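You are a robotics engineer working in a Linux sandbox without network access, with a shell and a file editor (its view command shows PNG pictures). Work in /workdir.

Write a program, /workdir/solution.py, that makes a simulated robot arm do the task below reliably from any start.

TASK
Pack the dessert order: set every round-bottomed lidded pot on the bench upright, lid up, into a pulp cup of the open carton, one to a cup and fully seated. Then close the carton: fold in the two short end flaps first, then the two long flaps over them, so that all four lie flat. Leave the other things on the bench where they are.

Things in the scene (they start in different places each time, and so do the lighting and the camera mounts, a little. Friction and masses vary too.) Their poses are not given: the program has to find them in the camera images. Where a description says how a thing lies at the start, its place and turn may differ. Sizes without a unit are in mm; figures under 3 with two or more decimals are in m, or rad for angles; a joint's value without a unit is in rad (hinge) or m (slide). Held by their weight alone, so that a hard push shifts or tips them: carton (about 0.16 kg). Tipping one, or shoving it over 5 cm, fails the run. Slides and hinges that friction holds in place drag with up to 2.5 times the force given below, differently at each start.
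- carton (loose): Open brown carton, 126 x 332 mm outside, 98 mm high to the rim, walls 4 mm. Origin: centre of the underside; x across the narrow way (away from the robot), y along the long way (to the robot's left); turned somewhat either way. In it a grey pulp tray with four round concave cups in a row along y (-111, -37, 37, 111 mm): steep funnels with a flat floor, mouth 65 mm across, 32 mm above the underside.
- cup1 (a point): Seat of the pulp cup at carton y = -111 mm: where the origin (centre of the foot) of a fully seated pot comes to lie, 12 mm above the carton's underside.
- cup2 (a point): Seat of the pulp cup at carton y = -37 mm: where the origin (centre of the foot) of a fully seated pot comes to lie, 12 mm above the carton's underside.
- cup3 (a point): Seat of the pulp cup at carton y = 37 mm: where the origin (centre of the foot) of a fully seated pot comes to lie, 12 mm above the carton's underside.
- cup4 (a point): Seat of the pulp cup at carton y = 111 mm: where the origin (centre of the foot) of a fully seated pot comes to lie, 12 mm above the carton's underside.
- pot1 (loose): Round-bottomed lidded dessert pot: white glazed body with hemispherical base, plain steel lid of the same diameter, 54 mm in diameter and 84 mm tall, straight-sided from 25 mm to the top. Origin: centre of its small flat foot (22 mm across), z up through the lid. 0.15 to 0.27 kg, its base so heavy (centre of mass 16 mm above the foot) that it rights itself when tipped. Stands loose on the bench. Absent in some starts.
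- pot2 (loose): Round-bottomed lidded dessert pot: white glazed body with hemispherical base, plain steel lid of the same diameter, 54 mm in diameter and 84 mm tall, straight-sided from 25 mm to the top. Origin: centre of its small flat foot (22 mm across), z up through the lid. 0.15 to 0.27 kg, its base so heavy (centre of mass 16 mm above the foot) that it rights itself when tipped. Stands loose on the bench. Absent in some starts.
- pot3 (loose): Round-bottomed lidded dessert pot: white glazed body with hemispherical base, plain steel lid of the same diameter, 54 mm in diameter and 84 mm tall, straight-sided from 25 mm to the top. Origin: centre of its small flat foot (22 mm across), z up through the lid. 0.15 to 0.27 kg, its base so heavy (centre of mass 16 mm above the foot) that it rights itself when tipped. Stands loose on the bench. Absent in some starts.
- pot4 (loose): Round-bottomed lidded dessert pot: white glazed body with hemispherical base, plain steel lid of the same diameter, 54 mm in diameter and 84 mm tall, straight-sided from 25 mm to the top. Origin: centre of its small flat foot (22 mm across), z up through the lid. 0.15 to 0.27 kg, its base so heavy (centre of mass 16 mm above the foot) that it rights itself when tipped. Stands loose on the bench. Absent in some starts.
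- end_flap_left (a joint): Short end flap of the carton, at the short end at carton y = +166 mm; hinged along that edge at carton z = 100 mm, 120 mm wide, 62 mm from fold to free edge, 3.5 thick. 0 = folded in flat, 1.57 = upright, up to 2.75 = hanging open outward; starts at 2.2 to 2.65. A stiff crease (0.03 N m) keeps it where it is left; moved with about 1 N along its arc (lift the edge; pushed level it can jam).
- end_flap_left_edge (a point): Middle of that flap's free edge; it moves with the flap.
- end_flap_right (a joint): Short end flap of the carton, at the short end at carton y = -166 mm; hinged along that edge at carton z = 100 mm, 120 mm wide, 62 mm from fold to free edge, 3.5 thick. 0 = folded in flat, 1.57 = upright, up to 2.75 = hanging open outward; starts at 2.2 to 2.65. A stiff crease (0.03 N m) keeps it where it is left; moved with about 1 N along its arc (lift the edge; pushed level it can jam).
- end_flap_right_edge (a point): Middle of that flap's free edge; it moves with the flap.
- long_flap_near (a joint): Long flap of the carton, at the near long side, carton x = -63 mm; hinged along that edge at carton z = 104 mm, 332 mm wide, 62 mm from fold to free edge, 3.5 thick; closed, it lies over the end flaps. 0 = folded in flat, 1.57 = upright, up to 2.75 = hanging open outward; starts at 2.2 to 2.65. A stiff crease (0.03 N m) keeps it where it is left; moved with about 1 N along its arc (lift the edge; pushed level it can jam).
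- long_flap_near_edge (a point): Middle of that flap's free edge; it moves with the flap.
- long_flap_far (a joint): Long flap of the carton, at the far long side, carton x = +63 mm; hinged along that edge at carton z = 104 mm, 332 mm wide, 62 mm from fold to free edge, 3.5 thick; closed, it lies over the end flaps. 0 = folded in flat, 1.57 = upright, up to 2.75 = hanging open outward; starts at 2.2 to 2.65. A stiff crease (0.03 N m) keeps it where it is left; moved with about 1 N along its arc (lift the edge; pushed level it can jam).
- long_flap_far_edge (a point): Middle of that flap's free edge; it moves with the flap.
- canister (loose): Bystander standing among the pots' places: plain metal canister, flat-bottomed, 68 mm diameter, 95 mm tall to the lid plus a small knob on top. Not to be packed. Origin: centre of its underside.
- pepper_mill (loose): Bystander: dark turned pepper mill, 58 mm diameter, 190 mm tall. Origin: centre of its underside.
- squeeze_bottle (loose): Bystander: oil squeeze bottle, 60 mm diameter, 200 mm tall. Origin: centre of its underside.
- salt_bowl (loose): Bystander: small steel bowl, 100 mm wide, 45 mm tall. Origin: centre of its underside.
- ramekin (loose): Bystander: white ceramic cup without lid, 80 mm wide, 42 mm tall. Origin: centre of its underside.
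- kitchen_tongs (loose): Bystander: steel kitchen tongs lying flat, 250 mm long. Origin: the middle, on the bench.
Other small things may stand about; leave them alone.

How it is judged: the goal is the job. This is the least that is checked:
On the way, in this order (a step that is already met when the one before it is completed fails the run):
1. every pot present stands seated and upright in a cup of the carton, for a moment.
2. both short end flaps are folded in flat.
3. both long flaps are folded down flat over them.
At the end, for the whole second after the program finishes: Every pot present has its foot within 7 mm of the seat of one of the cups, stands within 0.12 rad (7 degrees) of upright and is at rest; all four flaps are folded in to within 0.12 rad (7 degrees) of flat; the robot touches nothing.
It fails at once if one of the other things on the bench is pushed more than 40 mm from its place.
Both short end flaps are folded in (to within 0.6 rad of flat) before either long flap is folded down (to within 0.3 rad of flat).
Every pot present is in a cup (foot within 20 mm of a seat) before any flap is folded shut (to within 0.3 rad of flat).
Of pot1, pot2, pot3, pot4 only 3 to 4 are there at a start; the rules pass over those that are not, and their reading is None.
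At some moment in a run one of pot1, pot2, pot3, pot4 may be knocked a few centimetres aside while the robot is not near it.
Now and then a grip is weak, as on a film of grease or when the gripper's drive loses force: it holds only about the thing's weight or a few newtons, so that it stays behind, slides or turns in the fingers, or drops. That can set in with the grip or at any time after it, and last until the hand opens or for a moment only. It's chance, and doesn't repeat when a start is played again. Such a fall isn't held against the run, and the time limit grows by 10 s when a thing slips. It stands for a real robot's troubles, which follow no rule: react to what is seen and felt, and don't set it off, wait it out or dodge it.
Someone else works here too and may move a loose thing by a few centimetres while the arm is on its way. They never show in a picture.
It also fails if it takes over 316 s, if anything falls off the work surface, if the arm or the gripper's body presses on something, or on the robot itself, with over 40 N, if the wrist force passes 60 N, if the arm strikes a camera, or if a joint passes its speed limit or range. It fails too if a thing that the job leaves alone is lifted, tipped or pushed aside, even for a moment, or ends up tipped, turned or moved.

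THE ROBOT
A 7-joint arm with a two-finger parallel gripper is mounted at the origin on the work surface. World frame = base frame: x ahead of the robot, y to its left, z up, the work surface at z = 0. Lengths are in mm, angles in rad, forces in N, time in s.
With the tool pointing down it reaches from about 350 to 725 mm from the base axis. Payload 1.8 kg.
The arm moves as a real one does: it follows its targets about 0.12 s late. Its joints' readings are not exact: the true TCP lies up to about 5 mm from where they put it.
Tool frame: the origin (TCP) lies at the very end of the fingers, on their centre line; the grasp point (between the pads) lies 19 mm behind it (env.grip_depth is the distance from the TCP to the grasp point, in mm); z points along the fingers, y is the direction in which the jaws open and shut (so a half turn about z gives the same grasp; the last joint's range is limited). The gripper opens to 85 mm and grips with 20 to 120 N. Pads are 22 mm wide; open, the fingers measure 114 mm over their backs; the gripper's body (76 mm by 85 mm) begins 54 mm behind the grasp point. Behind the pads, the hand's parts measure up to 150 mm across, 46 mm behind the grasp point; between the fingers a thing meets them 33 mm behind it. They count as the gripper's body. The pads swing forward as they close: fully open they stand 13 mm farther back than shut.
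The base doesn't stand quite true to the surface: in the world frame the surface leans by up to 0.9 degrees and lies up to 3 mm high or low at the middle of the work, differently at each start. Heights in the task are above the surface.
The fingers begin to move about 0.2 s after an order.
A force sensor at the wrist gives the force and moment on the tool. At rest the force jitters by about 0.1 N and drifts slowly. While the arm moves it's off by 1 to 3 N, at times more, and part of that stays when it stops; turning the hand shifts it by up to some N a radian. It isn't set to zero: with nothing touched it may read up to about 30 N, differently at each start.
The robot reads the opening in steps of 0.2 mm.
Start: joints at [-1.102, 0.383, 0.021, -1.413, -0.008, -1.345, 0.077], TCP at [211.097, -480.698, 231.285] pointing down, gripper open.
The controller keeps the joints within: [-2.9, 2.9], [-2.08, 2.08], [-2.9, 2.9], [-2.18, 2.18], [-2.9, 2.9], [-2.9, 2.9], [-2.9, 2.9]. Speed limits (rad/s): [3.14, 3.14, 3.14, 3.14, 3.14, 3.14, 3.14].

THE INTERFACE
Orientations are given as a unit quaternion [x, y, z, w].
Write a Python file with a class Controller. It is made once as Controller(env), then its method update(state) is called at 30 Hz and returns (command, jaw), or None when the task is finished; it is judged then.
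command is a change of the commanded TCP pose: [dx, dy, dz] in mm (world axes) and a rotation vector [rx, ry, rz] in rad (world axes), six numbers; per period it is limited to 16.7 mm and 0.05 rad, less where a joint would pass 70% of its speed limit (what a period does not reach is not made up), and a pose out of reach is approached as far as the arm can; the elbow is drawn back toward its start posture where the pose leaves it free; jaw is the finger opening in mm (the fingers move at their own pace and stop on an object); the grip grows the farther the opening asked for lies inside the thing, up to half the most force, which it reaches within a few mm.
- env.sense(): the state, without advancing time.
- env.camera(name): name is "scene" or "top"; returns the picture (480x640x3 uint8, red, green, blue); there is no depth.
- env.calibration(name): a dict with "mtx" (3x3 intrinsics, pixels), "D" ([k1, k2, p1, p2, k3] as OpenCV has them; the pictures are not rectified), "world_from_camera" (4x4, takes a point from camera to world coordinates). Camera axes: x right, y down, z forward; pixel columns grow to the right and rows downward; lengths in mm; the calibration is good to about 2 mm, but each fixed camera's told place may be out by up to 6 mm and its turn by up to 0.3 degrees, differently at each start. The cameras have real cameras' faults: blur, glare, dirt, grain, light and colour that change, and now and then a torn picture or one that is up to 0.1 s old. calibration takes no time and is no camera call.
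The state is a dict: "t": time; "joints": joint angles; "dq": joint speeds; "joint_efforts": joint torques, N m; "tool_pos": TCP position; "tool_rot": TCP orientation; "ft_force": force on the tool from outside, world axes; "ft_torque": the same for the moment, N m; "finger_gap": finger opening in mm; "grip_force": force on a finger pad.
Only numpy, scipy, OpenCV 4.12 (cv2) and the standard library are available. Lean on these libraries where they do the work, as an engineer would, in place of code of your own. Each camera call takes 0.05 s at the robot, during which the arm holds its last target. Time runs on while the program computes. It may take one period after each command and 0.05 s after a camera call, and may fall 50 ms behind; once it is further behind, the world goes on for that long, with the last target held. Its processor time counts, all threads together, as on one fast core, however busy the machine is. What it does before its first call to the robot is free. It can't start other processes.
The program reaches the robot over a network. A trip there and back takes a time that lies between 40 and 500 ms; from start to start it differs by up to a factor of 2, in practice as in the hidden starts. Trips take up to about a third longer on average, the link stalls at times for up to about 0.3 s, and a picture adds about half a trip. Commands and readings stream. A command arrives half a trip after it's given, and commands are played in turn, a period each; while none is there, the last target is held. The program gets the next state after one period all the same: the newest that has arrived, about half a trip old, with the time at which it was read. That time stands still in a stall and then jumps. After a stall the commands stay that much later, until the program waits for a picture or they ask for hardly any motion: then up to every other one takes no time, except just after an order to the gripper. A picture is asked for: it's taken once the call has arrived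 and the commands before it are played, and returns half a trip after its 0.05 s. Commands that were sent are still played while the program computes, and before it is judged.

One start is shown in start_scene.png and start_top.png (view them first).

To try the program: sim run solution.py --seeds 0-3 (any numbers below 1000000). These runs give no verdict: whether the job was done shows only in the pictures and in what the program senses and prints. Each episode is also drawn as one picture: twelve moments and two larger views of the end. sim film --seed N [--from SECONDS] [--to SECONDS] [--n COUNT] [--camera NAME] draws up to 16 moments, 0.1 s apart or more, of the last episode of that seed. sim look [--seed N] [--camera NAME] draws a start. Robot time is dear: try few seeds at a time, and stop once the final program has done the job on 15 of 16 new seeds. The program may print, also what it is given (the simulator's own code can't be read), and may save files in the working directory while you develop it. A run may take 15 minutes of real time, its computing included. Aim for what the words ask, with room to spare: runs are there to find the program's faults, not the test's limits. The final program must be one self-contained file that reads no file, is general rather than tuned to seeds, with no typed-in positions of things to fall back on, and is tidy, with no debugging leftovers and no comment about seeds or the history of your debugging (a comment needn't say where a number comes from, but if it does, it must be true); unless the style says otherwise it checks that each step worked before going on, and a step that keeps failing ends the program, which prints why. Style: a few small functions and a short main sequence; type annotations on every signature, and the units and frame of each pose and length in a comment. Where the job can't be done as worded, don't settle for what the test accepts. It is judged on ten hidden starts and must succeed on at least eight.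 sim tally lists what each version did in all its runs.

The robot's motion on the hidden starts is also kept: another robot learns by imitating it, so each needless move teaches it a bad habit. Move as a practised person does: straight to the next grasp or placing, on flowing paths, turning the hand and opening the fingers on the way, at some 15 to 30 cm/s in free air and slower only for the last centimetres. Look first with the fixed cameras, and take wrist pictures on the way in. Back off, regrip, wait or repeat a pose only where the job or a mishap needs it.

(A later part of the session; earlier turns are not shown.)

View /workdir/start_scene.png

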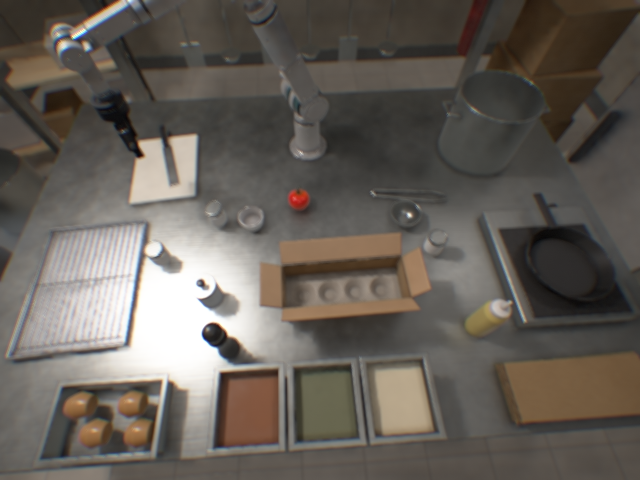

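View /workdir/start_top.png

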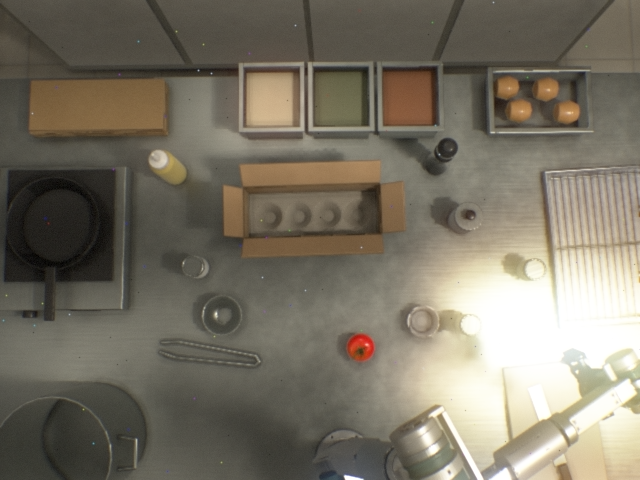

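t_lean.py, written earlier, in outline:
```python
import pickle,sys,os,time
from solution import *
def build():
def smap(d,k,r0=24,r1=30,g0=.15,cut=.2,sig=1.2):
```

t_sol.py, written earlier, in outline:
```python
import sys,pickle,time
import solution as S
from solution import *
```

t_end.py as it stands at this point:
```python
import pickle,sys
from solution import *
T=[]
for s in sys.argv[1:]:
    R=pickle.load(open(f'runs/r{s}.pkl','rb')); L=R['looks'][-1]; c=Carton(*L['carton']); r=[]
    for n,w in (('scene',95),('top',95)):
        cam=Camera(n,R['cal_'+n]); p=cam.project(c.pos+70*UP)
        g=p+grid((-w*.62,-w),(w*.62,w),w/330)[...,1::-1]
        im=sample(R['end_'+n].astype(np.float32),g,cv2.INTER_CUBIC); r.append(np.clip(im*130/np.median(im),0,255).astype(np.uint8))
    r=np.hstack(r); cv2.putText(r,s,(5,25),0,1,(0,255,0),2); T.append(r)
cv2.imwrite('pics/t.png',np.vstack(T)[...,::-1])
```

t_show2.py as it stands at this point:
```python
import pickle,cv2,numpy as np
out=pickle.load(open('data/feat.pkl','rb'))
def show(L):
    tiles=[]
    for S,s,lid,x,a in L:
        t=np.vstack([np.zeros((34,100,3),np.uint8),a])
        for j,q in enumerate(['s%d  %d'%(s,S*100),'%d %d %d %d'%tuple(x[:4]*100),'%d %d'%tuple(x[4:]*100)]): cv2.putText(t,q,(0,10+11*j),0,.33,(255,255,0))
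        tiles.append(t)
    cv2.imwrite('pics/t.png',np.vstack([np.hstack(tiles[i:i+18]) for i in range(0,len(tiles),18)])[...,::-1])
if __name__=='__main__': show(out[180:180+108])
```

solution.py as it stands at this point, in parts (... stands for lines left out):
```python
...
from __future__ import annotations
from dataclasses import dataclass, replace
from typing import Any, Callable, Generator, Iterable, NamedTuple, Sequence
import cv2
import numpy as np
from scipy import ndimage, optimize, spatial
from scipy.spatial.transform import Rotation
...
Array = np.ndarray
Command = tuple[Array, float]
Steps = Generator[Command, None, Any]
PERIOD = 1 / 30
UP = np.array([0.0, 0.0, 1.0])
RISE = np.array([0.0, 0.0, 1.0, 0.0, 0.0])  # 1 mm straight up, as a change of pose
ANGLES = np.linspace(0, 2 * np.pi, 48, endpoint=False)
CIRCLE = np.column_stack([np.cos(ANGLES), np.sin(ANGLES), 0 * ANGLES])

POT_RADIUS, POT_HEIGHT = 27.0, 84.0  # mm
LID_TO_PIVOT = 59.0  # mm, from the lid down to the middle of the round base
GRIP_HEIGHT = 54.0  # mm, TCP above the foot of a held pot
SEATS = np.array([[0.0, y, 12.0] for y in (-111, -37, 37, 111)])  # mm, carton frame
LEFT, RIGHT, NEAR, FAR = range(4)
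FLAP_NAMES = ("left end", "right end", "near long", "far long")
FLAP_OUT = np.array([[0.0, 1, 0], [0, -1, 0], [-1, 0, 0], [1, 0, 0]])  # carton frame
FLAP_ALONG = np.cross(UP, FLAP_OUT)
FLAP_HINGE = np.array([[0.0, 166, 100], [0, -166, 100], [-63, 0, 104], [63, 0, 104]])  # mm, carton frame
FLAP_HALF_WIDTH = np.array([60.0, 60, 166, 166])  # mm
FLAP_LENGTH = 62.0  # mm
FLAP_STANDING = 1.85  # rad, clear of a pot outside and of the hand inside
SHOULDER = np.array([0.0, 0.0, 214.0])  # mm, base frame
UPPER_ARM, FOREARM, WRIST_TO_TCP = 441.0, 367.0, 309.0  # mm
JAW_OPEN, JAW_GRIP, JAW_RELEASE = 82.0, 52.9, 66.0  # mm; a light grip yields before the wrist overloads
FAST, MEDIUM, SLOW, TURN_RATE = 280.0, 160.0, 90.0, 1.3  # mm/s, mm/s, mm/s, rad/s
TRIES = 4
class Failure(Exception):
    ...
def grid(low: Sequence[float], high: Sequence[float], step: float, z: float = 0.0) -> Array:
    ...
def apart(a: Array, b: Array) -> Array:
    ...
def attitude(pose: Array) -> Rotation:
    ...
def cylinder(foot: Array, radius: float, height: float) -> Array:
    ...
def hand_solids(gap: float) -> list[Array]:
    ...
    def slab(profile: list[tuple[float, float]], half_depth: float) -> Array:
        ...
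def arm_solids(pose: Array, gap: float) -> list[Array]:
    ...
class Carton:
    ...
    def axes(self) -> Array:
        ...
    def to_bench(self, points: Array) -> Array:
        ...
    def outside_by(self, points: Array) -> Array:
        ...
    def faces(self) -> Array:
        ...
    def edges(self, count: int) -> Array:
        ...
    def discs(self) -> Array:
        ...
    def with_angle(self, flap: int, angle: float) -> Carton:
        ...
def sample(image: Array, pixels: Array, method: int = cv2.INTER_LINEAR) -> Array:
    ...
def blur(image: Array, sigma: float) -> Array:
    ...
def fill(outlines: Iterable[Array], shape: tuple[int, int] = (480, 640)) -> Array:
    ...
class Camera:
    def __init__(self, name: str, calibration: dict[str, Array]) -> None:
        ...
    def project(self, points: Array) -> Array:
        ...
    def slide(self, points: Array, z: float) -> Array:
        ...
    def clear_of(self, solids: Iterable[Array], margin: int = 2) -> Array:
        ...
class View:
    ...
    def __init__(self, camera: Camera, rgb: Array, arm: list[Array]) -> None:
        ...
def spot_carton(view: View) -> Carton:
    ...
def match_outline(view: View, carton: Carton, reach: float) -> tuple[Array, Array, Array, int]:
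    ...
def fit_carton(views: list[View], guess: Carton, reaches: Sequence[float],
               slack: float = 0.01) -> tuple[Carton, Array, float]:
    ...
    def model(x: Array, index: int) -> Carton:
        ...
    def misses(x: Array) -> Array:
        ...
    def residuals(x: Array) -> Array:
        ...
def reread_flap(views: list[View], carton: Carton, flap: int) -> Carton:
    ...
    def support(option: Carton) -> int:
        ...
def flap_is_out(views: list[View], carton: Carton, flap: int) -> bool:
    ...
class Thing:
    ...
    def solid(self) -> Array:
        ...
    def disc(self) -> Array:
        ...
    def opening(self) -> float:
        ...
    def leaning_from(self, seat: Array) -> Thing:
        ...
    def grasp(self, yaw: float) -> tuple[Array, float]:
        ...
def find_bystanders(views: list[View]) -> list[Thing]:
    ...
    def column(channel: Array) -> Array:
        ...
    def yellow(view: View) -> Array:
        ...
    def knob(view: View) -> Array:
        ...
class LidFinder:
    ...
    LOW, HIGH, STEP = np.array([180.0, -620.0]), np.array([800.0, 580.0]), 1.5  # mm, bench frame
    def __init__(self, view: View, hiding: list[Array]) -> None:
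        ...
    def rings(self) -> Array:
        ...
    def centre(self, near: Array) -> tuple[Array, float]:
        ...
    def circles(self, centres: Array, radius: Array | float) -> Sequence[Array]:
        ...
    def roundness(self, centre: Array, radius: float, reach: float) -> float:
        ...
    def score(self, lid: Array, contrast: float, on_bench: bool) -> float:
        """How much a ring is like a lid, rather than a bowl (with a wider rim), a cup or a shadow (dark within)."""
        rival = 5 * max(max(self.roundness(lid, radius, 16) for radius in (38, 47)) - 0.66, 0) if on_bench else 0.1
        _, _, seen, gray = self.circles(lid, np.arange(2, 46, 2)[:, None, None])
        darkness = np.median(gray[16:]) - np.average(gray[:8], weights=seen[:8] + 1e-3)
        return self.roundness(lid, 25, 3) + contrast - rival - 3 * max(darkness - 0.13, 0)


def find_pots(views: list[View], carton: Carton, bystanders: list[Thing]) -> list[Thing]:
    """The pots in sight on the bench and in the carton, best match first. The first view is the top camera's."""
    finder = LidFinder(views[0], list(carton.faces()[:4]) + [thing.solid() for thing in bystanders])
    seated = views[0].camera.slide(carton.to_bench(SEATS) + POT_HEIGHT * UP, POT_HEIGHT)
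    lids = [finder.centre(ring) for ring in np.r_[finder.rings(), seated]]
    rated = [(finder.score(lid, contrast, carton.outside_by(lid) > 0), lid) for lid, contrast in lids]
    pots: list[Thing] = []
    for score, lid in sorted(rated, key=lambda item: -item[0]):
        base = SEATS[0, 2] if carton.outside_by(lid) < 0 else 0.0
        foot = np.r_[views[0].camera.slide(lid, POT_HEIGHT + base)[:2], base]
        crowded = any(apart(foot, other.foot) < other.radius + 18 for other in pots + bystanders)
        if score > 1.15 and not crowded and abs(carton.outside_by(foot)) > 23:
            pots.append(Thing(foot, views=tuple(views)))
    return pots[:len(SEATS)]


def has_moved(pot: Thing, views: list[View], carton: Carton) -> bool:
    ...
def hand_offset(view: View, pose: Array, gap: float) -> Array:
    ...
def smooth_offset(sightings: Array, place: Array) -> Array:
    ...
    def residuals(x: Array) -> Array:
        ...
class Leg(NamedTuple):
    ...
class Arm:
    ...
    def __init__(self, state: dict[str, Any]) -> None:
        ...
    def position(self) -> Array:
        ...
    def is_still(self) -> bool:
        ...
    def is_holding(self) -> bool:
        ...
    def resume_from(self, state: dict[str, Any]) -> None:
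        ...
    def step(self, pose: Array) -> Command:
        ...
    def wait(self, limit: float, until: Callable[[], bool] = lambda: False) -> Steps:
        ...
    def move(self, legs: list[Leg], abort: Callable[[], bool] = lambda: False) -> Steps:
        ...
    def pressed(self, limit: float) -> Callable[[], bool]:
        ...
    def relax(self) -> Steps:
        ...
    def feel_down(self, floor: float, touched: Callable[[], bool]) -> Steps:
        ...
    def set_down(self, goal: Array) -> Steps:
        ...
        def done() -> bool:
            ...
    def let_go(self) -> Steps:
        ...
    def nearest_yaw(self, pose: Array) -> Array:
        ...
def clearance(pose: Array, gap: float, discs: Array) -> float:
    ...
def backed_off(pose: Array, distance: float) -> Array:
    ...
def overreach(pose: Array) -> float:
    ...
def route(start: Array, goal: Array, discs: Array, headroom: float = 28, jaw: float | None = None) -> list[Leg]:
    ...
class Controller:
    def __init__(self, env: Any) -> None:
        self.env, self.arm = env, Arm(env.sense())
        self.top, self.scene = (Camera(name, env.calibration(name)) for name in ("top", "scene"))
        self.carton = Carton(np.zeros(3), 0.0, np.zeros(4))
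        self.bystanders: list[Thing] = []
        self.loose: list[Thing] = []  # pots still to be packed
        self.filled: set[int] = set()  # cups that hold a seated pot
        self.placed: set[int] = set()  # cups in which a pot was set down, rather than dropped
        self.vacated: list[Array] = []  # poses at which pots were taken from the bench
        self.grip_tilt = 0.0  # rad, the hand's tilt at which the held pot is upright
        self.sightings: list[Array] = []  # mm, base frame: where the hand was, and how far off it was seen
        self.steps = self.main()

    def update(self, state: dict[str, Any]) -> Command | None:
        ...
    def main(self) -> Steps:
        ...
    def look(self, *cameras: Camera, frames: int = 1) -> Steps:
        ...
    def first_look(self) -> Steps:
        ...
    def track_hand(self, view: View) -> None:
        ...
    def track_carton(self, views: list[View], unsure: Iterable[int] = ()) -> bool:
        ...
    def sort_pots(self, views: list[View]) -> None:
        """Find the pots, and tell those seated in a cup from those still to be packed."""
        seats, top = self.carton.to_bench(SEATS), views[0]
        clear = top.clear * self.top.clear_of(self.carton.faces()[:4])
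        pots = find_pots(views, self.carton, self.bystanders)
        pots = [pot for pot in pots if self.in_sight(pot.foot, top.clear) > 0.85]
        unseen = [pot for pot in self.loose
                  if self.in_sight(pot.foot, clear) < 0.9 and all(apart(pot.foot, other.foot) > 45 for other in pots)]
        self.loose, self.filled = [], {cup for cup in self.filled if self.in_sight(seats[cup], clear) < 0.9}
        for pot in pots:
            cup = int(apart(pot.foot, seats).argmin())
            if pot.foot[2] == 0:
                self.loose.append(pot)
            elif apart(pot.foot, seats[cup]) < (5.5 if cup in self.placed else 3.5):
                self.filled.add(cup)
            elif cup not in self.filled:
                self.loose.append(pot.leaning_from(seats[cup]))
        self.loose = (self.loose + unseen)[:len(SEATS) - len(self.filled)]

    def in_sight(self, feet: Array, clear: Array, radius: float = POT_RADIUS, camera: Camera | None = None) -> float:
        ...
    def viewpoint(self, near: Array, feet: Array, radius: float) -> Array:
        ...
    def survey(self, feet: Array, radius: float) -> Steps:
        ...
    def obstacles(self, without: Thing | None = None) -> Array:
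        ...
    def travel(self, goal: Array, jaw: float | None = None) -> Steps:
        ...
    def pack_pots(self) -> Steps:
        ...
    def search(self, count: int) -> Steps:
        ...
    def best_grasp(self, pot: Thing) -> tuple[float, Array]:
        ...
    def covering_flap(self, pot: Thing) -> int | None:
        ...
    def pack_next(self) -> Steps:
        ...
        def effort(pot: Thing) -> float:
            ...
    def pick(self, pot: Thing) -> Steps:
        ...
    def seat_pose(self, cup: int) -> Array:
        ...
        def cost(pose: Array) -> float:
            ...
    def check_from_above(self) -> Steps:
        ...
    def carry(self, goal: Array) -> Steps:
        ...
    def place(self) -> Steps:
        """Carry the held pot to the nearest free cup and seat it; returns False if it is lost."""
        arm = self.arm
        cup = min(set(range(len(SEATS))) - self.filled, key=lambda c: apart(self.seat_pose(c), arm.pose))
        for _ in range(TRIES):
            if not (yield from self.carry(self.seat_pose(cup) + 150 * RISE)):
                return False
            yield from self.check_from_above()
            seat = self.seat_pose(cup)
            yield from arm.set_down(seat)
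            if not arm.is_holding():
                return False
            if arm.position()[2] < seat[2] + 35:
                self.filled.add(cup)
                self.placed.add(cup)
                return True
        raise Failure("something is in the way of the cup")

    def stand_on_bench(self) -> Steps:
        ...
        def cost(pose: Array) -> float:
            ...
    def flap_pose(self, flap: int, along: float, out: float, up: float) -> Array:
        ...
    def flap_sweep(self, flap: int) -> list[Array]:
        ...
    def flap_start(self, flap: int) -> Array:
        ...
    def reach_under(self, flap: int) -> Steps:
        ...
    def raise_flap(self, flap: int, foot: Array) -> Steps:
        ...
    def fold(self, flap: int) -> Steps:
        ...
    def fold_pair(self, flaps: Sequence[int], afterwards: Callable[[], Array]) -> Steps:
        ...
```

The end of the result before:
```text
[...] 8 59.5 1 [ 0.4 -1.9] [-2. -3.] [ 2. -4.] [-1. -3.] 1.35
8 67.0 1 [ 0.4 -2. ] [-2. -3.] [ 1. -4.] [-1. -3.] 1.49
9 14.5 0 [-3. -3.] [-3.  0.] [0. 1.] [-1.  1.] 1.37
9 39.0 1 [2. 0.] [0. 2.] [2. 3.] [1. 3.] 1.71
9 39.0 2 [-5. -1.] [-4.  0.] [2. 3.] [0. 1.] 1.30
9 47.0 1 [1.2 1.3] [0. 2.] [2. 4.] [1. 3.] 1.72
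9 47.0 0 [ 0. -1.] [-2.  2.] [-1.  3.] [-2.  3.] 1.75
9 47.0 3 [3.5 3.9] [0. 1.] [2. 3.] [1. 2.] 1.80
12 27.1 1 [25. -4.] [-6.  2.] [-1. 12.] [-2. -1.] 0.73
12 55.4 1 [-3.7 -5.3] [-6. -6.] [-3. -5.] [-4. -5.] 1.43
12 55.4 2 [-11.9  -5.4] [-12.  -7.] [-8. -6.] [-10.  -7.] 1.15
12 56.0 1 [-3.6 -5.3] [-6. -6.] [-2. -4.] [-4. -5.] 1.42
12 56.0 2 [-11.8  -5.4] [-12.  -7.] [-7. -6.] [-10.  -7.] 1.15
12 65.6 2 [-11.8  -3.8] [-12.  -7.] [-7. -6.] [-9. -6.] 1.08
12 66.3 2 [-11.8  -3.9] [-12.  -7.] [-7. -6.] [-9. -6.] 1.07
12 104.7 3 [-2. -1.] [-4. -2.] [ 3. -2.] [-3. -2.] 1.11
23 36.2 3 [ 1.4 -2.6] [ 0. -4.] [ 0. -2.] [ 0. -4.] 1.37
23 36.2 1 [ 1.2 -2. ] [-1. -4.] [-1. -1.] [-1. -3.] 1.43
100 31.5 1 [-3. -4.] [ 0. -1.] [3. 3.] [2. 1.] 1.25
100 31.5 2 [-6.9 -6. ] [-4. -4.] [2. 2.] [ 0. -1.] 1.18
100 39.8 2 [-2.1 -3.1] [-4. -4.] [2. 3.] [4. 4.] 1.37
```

```bash
cd /workdir && cat > t_lean2.py <<'F'
from t_lean import *
bad=lambda d:(d['s']==12 and 54<d['t']<60 and d['cup']==1) or (d['s']==8 and d['cup']==2 and d['t']<60) or np.hypot(*d['off'])>11
G=[d for d in D if not bad(d)]; B=[d for d in D if bad(d) and np.hypot(*d['off'])<14]
def soft(a,sh,T): w=np.exp((a-a.max())/T); return w@sh/w.sum()
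for k in [dict(g0=.3,r0=24.5,r1=28.5,cut=.3),dict(g0=.5,r0=24,r1=28,cut=.3),dict(g0=.5,r0=23,r1=28,cut=.3),dict(g0=.5,r0=22,r1=28,cut=.5),dict(g0=.3,r0=24,r1=28,cut=.6),dict(g0=.5,r0=23,r1=28,cut=1.1)]:
  print(k)
  for name,S in (('good',G),('lean',B)):
    O=[]
    for d in S:
        a,sh=smap(d,0,**k); b,_=smap(d,1,**k); t,s,o=sh[a.argmax()],sh[b.argmax()],d['off']
        O.append([o,t,s,sh[(a+b).argmax()],soft(a+b,sh,.1),(t+s)/2,(o+s)/2,(o+t+s)/3,(o+sh[(a+b).argmax()])/2])
    n=np.linalg.norm(O,axis=2)
    if name=='good': print(np.percentile(n,[50,95,100],axis=0))
    else: print(n[[1,2,5,6]])
F
OMP_NUM_THREADS=1 python3 t_lean2.py
```

```text
{'g0': 0.3, 'r0': 24.5, 'r1': 28.5, 'cut': 0.3}
[[ 1.5  1.4  2.2  1.   1.3  1.5  1.6  1.4  1.4]
 [ 3.6  3.6  8.   3.2  3.3  4.9  5.1  4.1  3.2]
 [ 9.1  7.3 10.3  5.   5.1  6.   6.   5.2  4.9]]
[[ 8.5  6.4  7.8  7.1  6.9  7.1  8.1  7.5  7.8]
 [ 9.6  7.2  7.8  7.1  7.   7.4  8.6  8.1  8.3]
 [13.  13.9 10.  12.2 10.4 11.9 11.4 12.3 12.6]
 [ 6.4  6.4  5.8  6.4  6.6  6.1  6.1  6.2  6.4]]
{'g0': 0.5, 'r0': 24, 'r1': 28, 'cut': 0.3}
[[1.5 1.  2.2 1.4 1.3 1.5 1.6 1.4 1.3]
 [3.6 3.2 7.  2.8 3.3 4.7 4.9 4.1 2.8]
 [9.1 7.3 9.8 5.  5.1 6.  5.8 5.2 4.9]]
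[[ 8.5  7.2  8.5  7.2  7.   7.8  8.5  8.   7.9]
 [ 9.6  7.2  9.2  7.8  7.1  8.1  9.3  8.6  8.7]
 [13.  13.9 10.  13.  10.  11.9 11.4 12.3 13. ]
 [ 6.4  6.7  5.   5.8  6.7  5.8  5.7  6.   6.1]]
{'g0': 0.5, 'r0': 23, 'r1': 28, 'cut': 0.3}
[[ 1.5  1.4  2.8  1.4  1.5  1.6  1.7  1.4  1.4]
 [ 3.6  3.6  6.3  3.2  3.5  4.3  4.5  3.8  3.5]
 [ 9.1  7.6 11.2  5.   5.6  6.1  6.3  5.1  4.9]]
[[ 8.5  8.1  9.2  7.2  7.6  8.5  8.8  8.5  7.9]
 [ 9.6  8.1  9.2  7.8  7.7  8.5  9.3  8.9  8.7]
 [13.  13.  10.3 11.7 10.3 11.7 11.7 12.1 12.3]
 [ 6.4  6.7  5.   6.4  6.7  5.7  5.6  5.9  6.4]]
{'g0': 0.5, 'r0': 22, 'r1': 28, 'cut': 0.5}
[[ 1.5  2.   3.   1.4  1.5  1.6  1.8  1.5  1.5]
 [ 3.6  4.5  6.1  3.2  3.7  4.3  4.2  3.8  3.4]
 [ 9.1 11.2 12.5  6.4  5.9  8.3  7.   7.3  5. ]]
[[ 8.5  8.1  9.2  8.6  8.   8.5  8.8  8.5  8.6]
 [ 9.6  8.1  9.2  8.6  8.1  8.5  9.3  8.9  9.1]
 [13.  11.7 10.3 11.7 10.4 11.  11.7 11.6 12.3]
 [ 6.4  6.7  5.8  6.4  6.5  6.   6.   6.1  6.4]]
{'g0': 0.3, 'r0': 24, 'r1': 28, 'cut': 0.6}
[[ 1.5  1.   2.2  1.   1.2  1.6  1.7  1.4  1.2]
 [ 3.6  3.2  6.   3.   3.1  4.5  4.5  3.9  3.2]
 [ 9.1  4.2 10.8  4.5  5.   6.2  6.2  4.8  5.3]]
[[ 8.5  7.2  7.8  7.8  7.5  7.4  8.1  7.8  8.2]
 [ 9.6  8.1  7.8  7.8  7.6  7.8  8.6  8.4  8.7]
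 [13.  13.9 10.6 13.  11.2 12.2 11.7 12.4 13. ]
 [ 6.4  6.4  5.8  5.8  6.5  6.1  6.1  6.2  6.1]]
{'g0': 0.5, 'r0': 23, 'r1': 28, 'cut': 1.1}
[[ 1.5  2.   2.2  1.2  1.6  2.1  1.6  1.9  1.4]
 [ 3.6  9.9  5.1  3.6  4.   6.   4.   4.6  4. ]
 [ 9.1 12.2 13.6  9.2  4.9  7.5  7.4  5.6  4.6]]
[[ 8.5  8.6  7.1  7.8  5.5  7.8  7.8  8.   8.2]
 [ 9.6  8.6  7.1  7.8  5.6  7.8  8.3  8.4  8.7]
 [13.  13.9 11.4 13.  11.7 12.6 12.1 12.7 13. ]
 [ 6.4  7.2  5.4  6.7  6.5  6.3  5.9  6.3  6.6]]
```

```bash
cd /workdir && cat > ed.py <<'F'
s=open('solution.py').read()
def rep(a,b):
    global s
    assert s.count(a)==1,(s.count(a),a)
    s=s.replace(a,b)
rep('''def find_pots(''','''def lid_over_seat(views: list[View], carton: Carton, seat: Array) -> tuple[Array, float]:
    """Level offset (mm, bench frame) of a lid from above a cup's seat, and how well it shows (1 per view at best).

    Each view adds the part of the rim that stands out against the darker tray rather than the pot's own body.
    """
    size, lid = 45, seat + POT_HEIGHT * UP
    shifts = grid((-12, -12), (12.5, 12.5), 1).reshape(-1, 3)
    centres, score = np.float32(size + shifts[:, None, 1::-1]), np.zeros(len(shifts))
    for view in views:
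        camera = view.camera
        pixels = camera.project(grid(lid - size, lid + size + 0.5, 1, lid[2]))
        gray = blur(sample(view.gray, pixels, cv2.INTER_CUBIC), 1.2)
        seen = sample(view.clear * camera.clear_of(carton.faces()[:4], 1), pixels)
        spokes = np.float32(CIRCLE[CIRCLE @ (camera.pos - lid) < 0.6 * apart(camera.pos, lid), 1::-1])
        inner, outer = centres + 24 * spokes, centres + 28 * spokes
        score += (np.tanh((sample(gray, inner) - sample(gray, outer)) / 0.3) * sample(seen, outer)).mean(1)
    return shifts[score.argmax()], score.max()


def find_pots(''')
open('solution.py','w').write(s)
F
python3 ed.py; cat > t_seat.py <<'F'
import pickle,sys,time
from solution import *
from t_sol import start
np.set_printoptions(precision=2,suppress=True,linewidth=220)
def rate(views,c,by):
    F=LidFinder(views[0],list(c.faces()[:4])+[b.solid() for b in by]); o=[]
    for seat in c.to_bench(SEATS):
        vis=sample(views[0].clear,views[0].camera.project((seat+84*UP+30*CIRCLE)[None])).mean()
        lid,q=F.centre(views[0].camera.slide(seat+84*UP,84)); off,j=lid_over_seat(views,c,seat)
        o.append((vis,F.score(lid,q,False),j,np.hypot(*off[:2])))
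    return o
full=[];empty=[]
for s in (1,2,3,4,7,8,9,12,20,23,36,100):
    R=pickle.load(open(f'runs/r{s}.pkl','rb')); Ls=R['looks']
    for i,L in enumerate(Ls[2:],2):
        if 'scene' not in L or L['carton'][2].min()<1: continue
        P=L if 'top' in L else Ls[i-1]
        if 'top' not in P: continue
        cams=[Camera(c,R['cal_'+c]) for c in('top','scene')]; cams[1].pos=L['scene_pos']; arm=arm_solids(L['pose'],L['st']['finger_gap'])
        views=[View(cams[0],P['top'],arm),View(cams[1],L['scene'],arm)]
        c=fit_carton(views,Carton(*L['carton']),(8,4,2.5))[0]
        for k,o in enumerate(rate(views,c,[Thing(*b) for b in L['by']])):
            if o[0]>.95: (full if k in L['filled'] else empty).append((s,L['t'],k,*o[1:]))
for s in range(0,60):
    d,views,c,share,by,pots,T=start(s)
    for k,o in enumerate(rate(views,c,by)): empty.append((s,0,k,*o[1:]))
full,empty=np.array(full),np.array(empty)
print(len(full),len(empty)); print(full[np.argsort(full[:,3])[:8]]); print(full[np.argsort(full[:,4])[:8]]); print(empty[np.argsort(-empty[:,3])[:22]]); print(empty[np.argsort(-empty[:,4])[:22]]); print(np.sort(full[:,5])[-12:])
F
OMP_NUM_THREADS=1 python3 t_seat.py
```

```text
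146 456
[[  9.    14.46   0.     1.32   1.16   1.  ]
 [  4.    41.5    0.     1.32   1.16   2.24]
 [100.    31.48   2.     1.33   1.1    1.41]
 [  2.    11.8    0.     1.34   1.12   0.  ]
 [  2.    13.51   0.     1.35   1.08   0.  ]
 [  2.    12.33   0.     1.35   1.12   0.  ]
 [  2.    10.8    0.     1.39   1.09   0.  ]
 [  4.    20.97   0.     1.4    1.09   2.  ]]
[[  8.    38.12   2.     1.53   0.47  12.37]
 [  9.    25.83   0.     1.58   0.75   1.  ]
 [  9.    26.56   0.     1.63   0.76   1.  ]
 [  4.    41.5    2.     1.44   0.92   0.  ]
 [  4.    41.5    1.     1.44   0.97   1.  ]
 [ 12.    96.92   2.     1.51   0.98   1.41]
 [  2.    31.06   2.     1.43   1.     1.  ]
 [100.    31.48   1.     1.48   1.     1.  ]]
[[12.   56.02  1.    1.73  1.28  5.83]
 [12.   55.4   2.    1.62  1.02 13.04]
 [12.   56.02  2.    1.61  1.02 13.04]
 [12.   66.27  2.    1.6   0.93 12.21]
 [12.   65.6   2.    1.6   0.93 12.21]
 [ 8.   38.78  2.    1.55  0.49 12.37]
 [ 8.   57.8   2.    1.52  1.01  7.81]
 [ 8.   57.2   2.    1.5   1.02  7.81]
 [12.   27.14  1.    1.08  0.7   4.47]
 [45.    0.    3.    1.    0.41 12.04]
 [50.    0.    0.    0.96  0.28 12.37]
 [12.    0.    0.    0.95  0.15 12.04]
 [27.    0.    1.    0.94  0.14 14.42]
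 [12.   88.19  3.    0.92  0.23 12.37]
 [27.    0.    2.    0.92  0.17 13.  ]
 [10.    0.    2.    0.92  0.1  12.17]
 [57.    0.    0.    0.9   0.15  9.43]
 [ 5.    0.    2.    0.9   0.23 12.17]
 [30.    0.    0.    0.9   0.32 11.18]
 [ 7.   21.85  2.    0.89  0.22 13.89]
 [ 5.    0.    1.    0.88  0.36 12.65]
 [50.    0.    3.    0.87  0.27 12.  ]]
[[12.   56.02  1.    1.73  1.28  5.83]
 [12.   55.4   2.    1.62  1.02 13.04]
 [12.   56.02  2.    1.61  1.02 13.04]
 [ 8.   57.2   2.    1.5   1.02  7.81]
 [ 8.   57.8   2.    1.52  1.01  7.81]
 [12.   66.27  2.    1.6   0.93 12.21]
 [12.   65.6   2.    1.6   0.93 12.21]
 [12.   27.14  1.    1.08  0.7   4.47]
 [53.    0.    1.    0.7   0.52 11.66]
 [ 8.   38.78  2.    1.55  0.49 12.37]
 [53.    0.    0.    0.65  0.47 13.45]
 [30.    0.    1.    0.68  0.47 16.28]
 [53.    0.    2.    0.69  0.45 10.2 ]
 [52.    0.    1.    0.71  0.44 12.37]
 [23.    3.01  3.    0.27  0.43 13.  ]
 [37.    0.    2.    0.68  0.43 12.37]
 [12.    0.    1.    0.66  0.43 12.37]
 [46.    0.    3.    0.47  0.43 12.65]
 [30.    0.    2.    0.63  0.42 13.89]
 [38.    0.    1.    0.6   0.42 13.89]
 [12.    2.49  1.    0.66  0.42 12.37]
 [19.    0.    3.    0.58  0.42 10.  ]]
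[ 3.    3.16  3.16  3.61  3.61  3.61  3.61  4.47  5.83  7.21  7.81 12.37]
```

```bash
cd /workdir && cat > ed.py <<'F'
s=open('solution.py').read()
def rep(a,b):
    global s
    assert s.count(a)==1,(s.count(a),a)
    s=s.replace(a,b)
def cut(a,b,new):
    global s
    i=s.index(a); j=s.index(b,i); s=s[:i]+new+s[j:]
rep('''    seated = views[0].camera.slide(carton.to_bench(SEATS) + POT_HEIGHT * UP, POT_HEIGHT)
    lids = [finder.centre(ring) for ring in np.r_[finder.rings(), seated]]
''','''    lids = [finder.centre(ring) for ring in finder.rings()]
''')
rep('''    return pots[:len(SEATS)]
''','''    for seat in carton.to_bench(SEATS):
        offset, score = lid_over_seat(views, carton, seat)
        others = [pot for pot in pots if apart(pot.foot, seat) > 12]
        if score > 0.75 and all(apart(pot.foot, seat) > 45 for pot in others):
            pots = [Thing(seat + offset, views=tuple(views))] + others
    return pots[:len(SEATS)]
''')
rep("The pots in sight on the bench and in the carton, best match first.","The pots in sight in the carton and on the bench, surest first.")
rep("        self.placed: set[int] = set()  # cups in which a pot was set down, rather than dropped\n","        self.placed: list[int] = []  # the cups in which pots have been set down, rather than dropped\n")
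rep("self.placed.add(cup)","self.placed.append(cup)")
rep("(5.5 if cup in self.placed else 3.5)","LID_LEEWAY[min(self.placed.count(cup), 2)]")
rep('''LEFT, RIGHT, NEAR''','''LID_LEEWAY = (3.5, 5.0, 7.0)  # mm that a lid may seem off its seat, after a drop, one placing, two placings
LEFT, RIGHT, NEAR''')
open('solution.py','w').write(s)
F
python3 ed.py; rm data/lean.pkl; OMP_NUM_THREADS=1 python3 - <<'F'
from t_lean import *
n=np.array([np.hypot(*d['off']) for d in D]); print(len(D))
for d in D:
    if np.hypot(*d['off'])>3.4: print(d['s'],'%.1f'%d['t'],d['cup'],d['off'])
F
OMP_NUM_THREADS=1 python3 t_sol.py | awk '{printf "%s:%s ", $1, $0~/\] 4 \[/?4:($0~/\] 3 \[/?3:"X")}'; sim run solution.py --seeds 100,104-106 | tee -a final.log
```

```text
155
7 12.9 0 [ 2. -4.]
7 21.9 1 [ 2. -3.]
7 21.9 0 [ 2. -3.]
7 31.0 0 [ 2. -3.]
7 40.1 0 [ 2. -3.]
8 38.1 2 [-14.7  13.2]
8 38.8 2 [-16.7  12.3]
8 48.1 2 [-4.  6.]
8 56.0 2 [-5.  6.]
8 57.2 2 [-5.  6.]
8 57.8 2 [-5.  6.]
12 27.1 1 [25. -4.]
12 55.4 1 [-3. -5.]
12 55.4 2 [-11.9  -5.4]
12 56.0 1 [-3. -5.]
12 56.0 2 [-11.8  -5.4]
12 65.6 2 [-11.8  -3.8]
12 66.3 2 [-11.8  -3.9]
0:4 1:3 2:4 3:3 4:4 5:4 6:4 7:4 8:4 9:4 10:3 11:4 12:4 13:3 14:3 15:3 16:3 17:3 18:4 19:4 20:4 21:4 22:4 23:3 24:3 25:3 26:4 27:4 28:4 29:4 30:4 31:3 32:3 33:3 34:4 35:3 36:3 37:3 38:4 39:3 40:4 41:3 42:4 43:4 44:3 45:3 46:3 47:4 48:3 49:4 50:4 51:3 52:3 53:4 54:3 55:4 56:4 57:4 58:3 59:4 seed 100: ran (63.41 s, 0.69 s of it while the program computed)
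  peaks (forces smoothed over 0.04 s; joint_speed as a share of its limit): {'wrist_N': 14.83, 'joint_speed': 0.5}; upsets: ['pot4 knocked at 8.1 s']
  printed:
    Something has moved; looking again.
    Packed 4 pots and closed the carton.
seed 104: ran (68.21 s, 1.54 s of it while the program computed)
  peaks (forces smoothed over 0.04 s; joint_speed as a share of its limit): {'wrist_N': 13.81, 'joint_speed': 0.42}; upsets: ['pot1 knocked at 29.1 s']
  printed:
    A pot has moved; looking again.
    Packed 4 pots and closed the carton.
seed 105: ran (70.35 s, 1.35 s of it while the program computed)
  peaks (forces smoothed over 0.04 s; joint_speed as a share of its limit): {'wrist_N': 15.37, 'joint_speed': 0.5}; upsets: ['pot1 was moved 29 mm at 3.9 s', 'pot2 knocked at 29.2 s']
  printed:
    Something has moved; looking again.
    A pot has moved; looking again.
    Packed 4 pots and closed the carton.
seed 106: ran (62.69 s, 0.65 s of it while the program computed)
  peaks (forces smoothed over 0.04 s; joint_speed as a share of its limit): {'wrist_N': 15.21, 'joint_speed': 0.39}; upsets: ['pot2 knocked at 45.1 s']
  printed:
    Packed 4 pots and closed the carton.
seed 100 drawn, picture: /workdir/pics/film_93_100.png
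seed 104 drawn, picture: /workdir/pics/film_93_104.png
seed 105 drawn, picture: /workdir/pics/film_93_105.png
seed 106 drawn, picture: /workdir/pics/film_93_106.png
4 run
```

```bash
cd /workdir && sim run solution.py --seeds 107-111 | tee -a final.log | grep -v drawn; cat > t_ver.py <<'F'
import re,subprocess,sys,cv2,numpy as np
T={int(s):float(t) for s,t in re.findall(r'seed (\d+): ran \(([\d.]+) s',open('final.log').read())}
rows=[]
for s in map(int,sys.argv[1:]):
    r=[]
    for t in (0,T[s]-23.6,T[s]-11.8,T[s]-.05):
        o=subprocess.run(f'sim film --seed {s} --from {t:.2f} --to {t+.01:.2f} --n 1 --camera top',shell=True,capture_output=True,text=True)
        im=cv2.imread(re.search(r'(/\S+png)',o.stdout)[1]); h=im.shape[0]; im=cv2.resize(im[:,:h*4//3],(640,480),interpolation=cv2.INTER_CUBIC)
        r.append(cv2.resize(im[120:340,150:490],None,fx=1.45,fy=1.45,interpolation=cv2.INTER_CUBIC))
    r[3]=cv2.addWeighted(r[3],.7,r[0],.3,0); r=np.hstack(r); cv2.putText(r,str(s),(5,25),0,.9,(0,255,0),2); rows.append(r)
cv2.imwrite('pics/t.png',np.vstack(rows))
F
python3 t_ver.py 100 104 105 106
```

View /workdir/pics/t.png

```text
seed 107: ran (52.21 s, 0.76 s of it while the program computed)
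  peaks (forces smoothed over 0.04 s; joint_speed as a share of its limit): {'wrist_N': 15.11, 'joint_speed': 0.38}
  printed:
    Packed 3 pots and closed the carton.
seed 108: ran (64.06 s, 1.32 s of it while the program computed)
  peaks (forces smoothed over 0.04 s; joint_speed as a share of its limit): {'wrist_N': 14.38, 'joint_speed': 0.41}; upsets: ['pot1 was moved 27 mm at 28.2 s', 'pot2 knocked at 57.9 s']
  printed:
    A pot has moved; looking again.
    Packed 4 pots and closed the carton.
seed 109: ran (65.03 s, 0.81 s of it while the program computed)
  peaks (forces smoothed over 0.04 s; joint_speed as a share of its limit): {'wrist_N': 15.94, 'joint_speed': 0.36}
  printed:
    Packed 4 pots and closed the carton.
seed 110: ran (71.42 s, 1.26 s of it while the program computed)
  peaks (forces smoothed over 0.04 s; joint_speed as a share of its limit): {'wrist_N': 14.54, 'joint_speed': 0.64}; upsets: ['pot3 knocked at 48.8 s']
  printed:
    Raising the left end flap to get at a pot.
    Packed 4 pots and closed the carton.
seed 111: ran (55.79 s, 0.83 s of it while the program computed)
  peaks (forces smoothed over 0.04 s; joint_speed as a share of its limit): {'wrist_N': 15.58, 'joint_speed': 0.42}; upsets: ['pot1 knocked at 12.8 s']
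  printed:
    Packed 3 pots and closed the carton.
5 run
```

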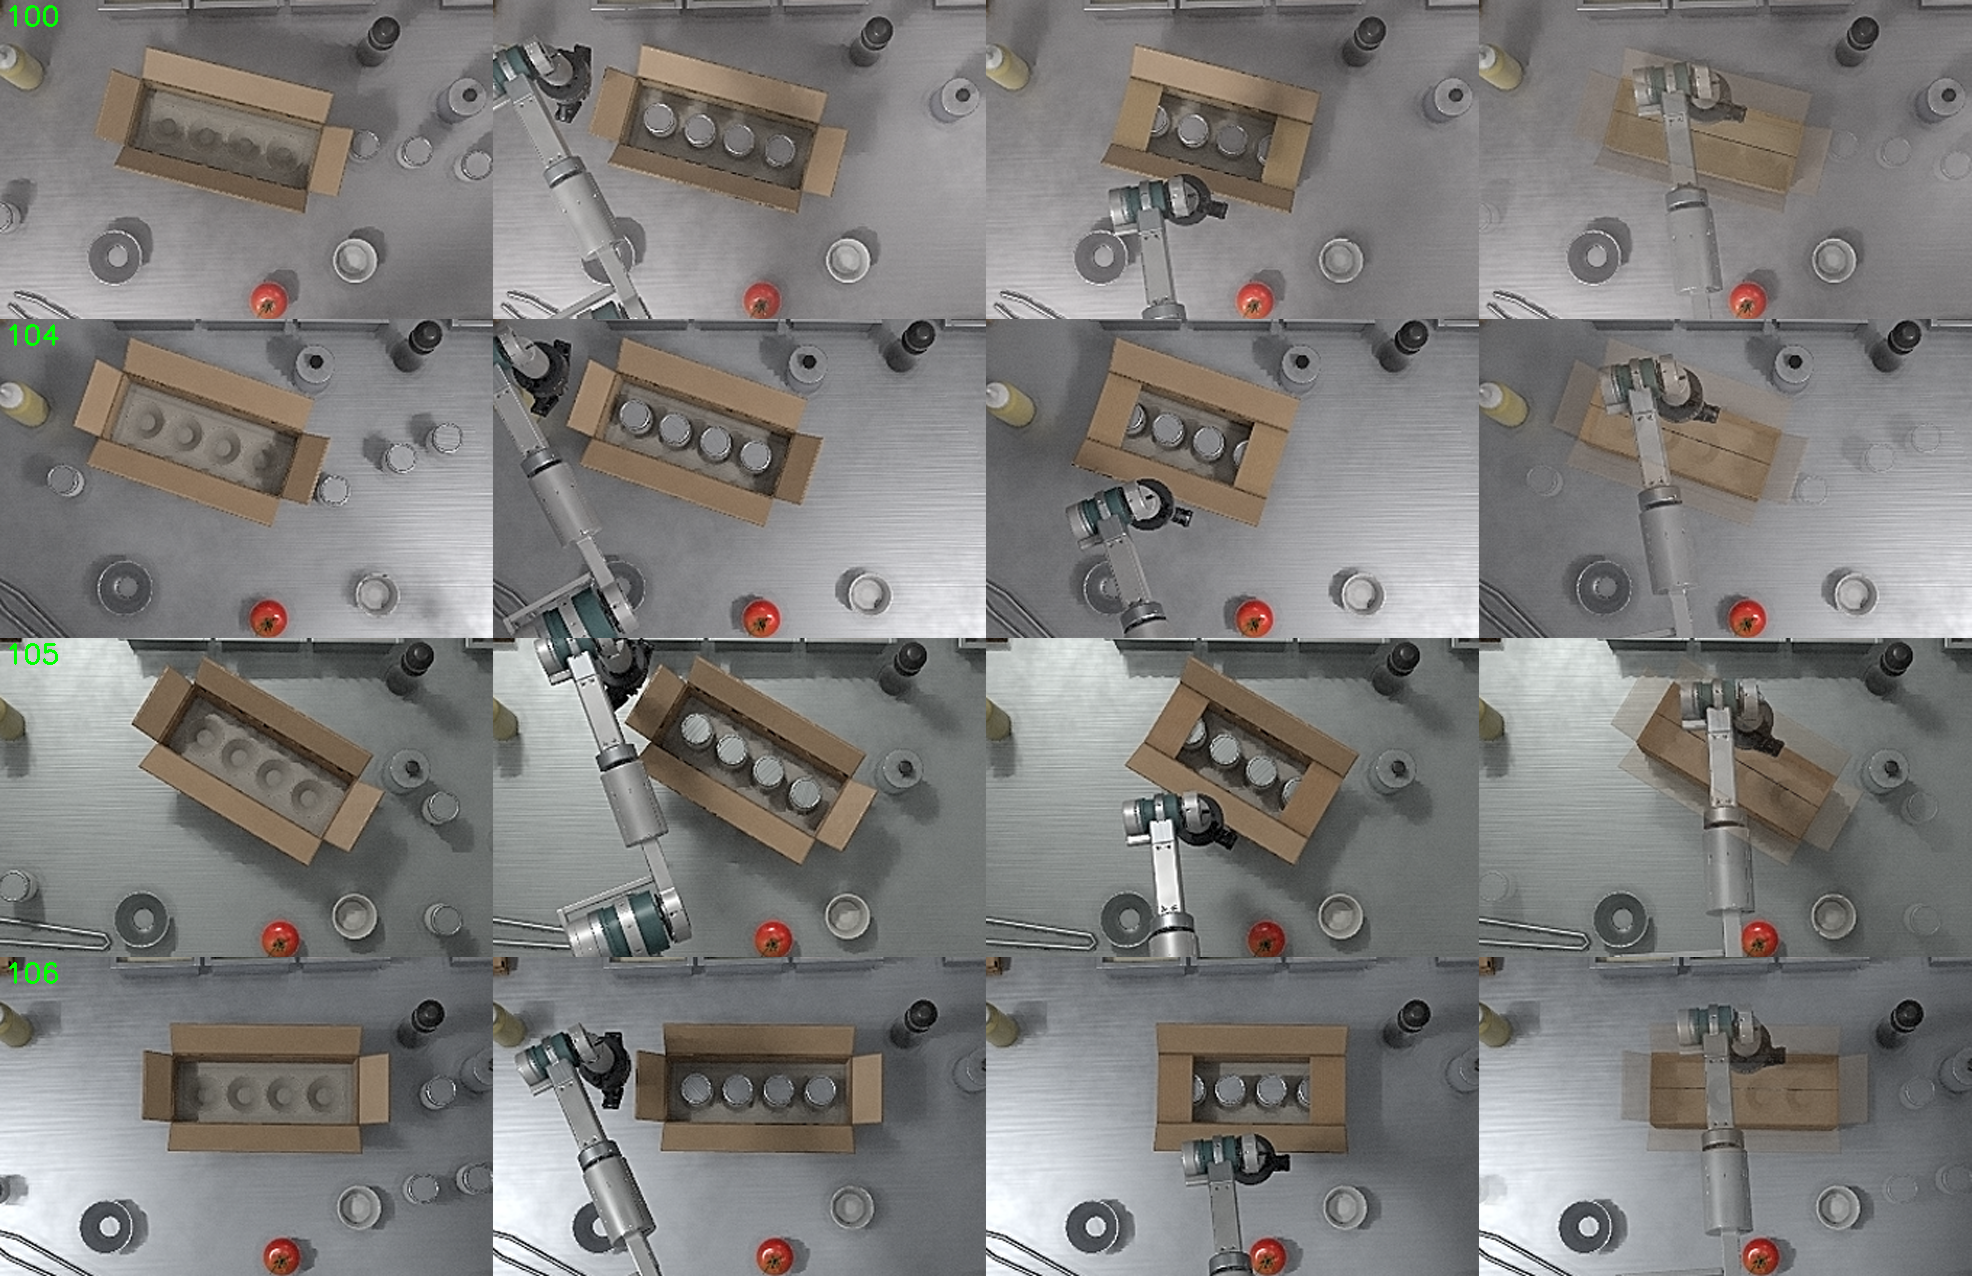

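```bash
cd /workdir && sim run solution.py --seeds 112-115 | tee -a final.log | grep -v drawn; python3 t_ver.py 107 108 109 110 111
```

View /workdir/pics/t.png

```text
seed 112: ran (66.67 s, 0.78 s of it while the program computed)
  peaks (forces smoothed over 0.04 s; joint_speed as a share of its limit): {'wrist_N': 16.73, 'joint_speed': 0.36}; upsets: ['pot1 knocked at 54.1 s']
  printed:
    Packed 4 pots and closed the carton.
seed 113: ran (53.83 s, 0.71 s of it while the program computed)
  peaks (forces smoothed over 0.04 s; joint_speed as a share of its limit): {'wrist_N': 14.42, 'joint_speed': 0.5}
  printed:
    Packed 3 pots and closed the carton.
seed 114: ran (54.92 s, 0.93 s of it while the program computed)
  peaks (forces smoothed over 0.04 s; joint_speed as a share of its limit): {'wrist_N': 14.94, 'joint_speed': 0.4}; upsets: ['pot2 knocked at 8.9 s']
  printed:
    Something has moved; looking again.
    Packed 3 pots and closed the carton.
seed 115: ran (51.78 s, 0.78 s of it while the program computed)
  peaks (forces smoothed over 0.04 s; joint_speed as a share of its limit): {'wrist_N': 17.01, 'joint_speed': 0.36}; upsets: ['pot1 knocked at 34.2 s']
  printed:
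    Packed 3 pots and closed the carton.
4 run
```

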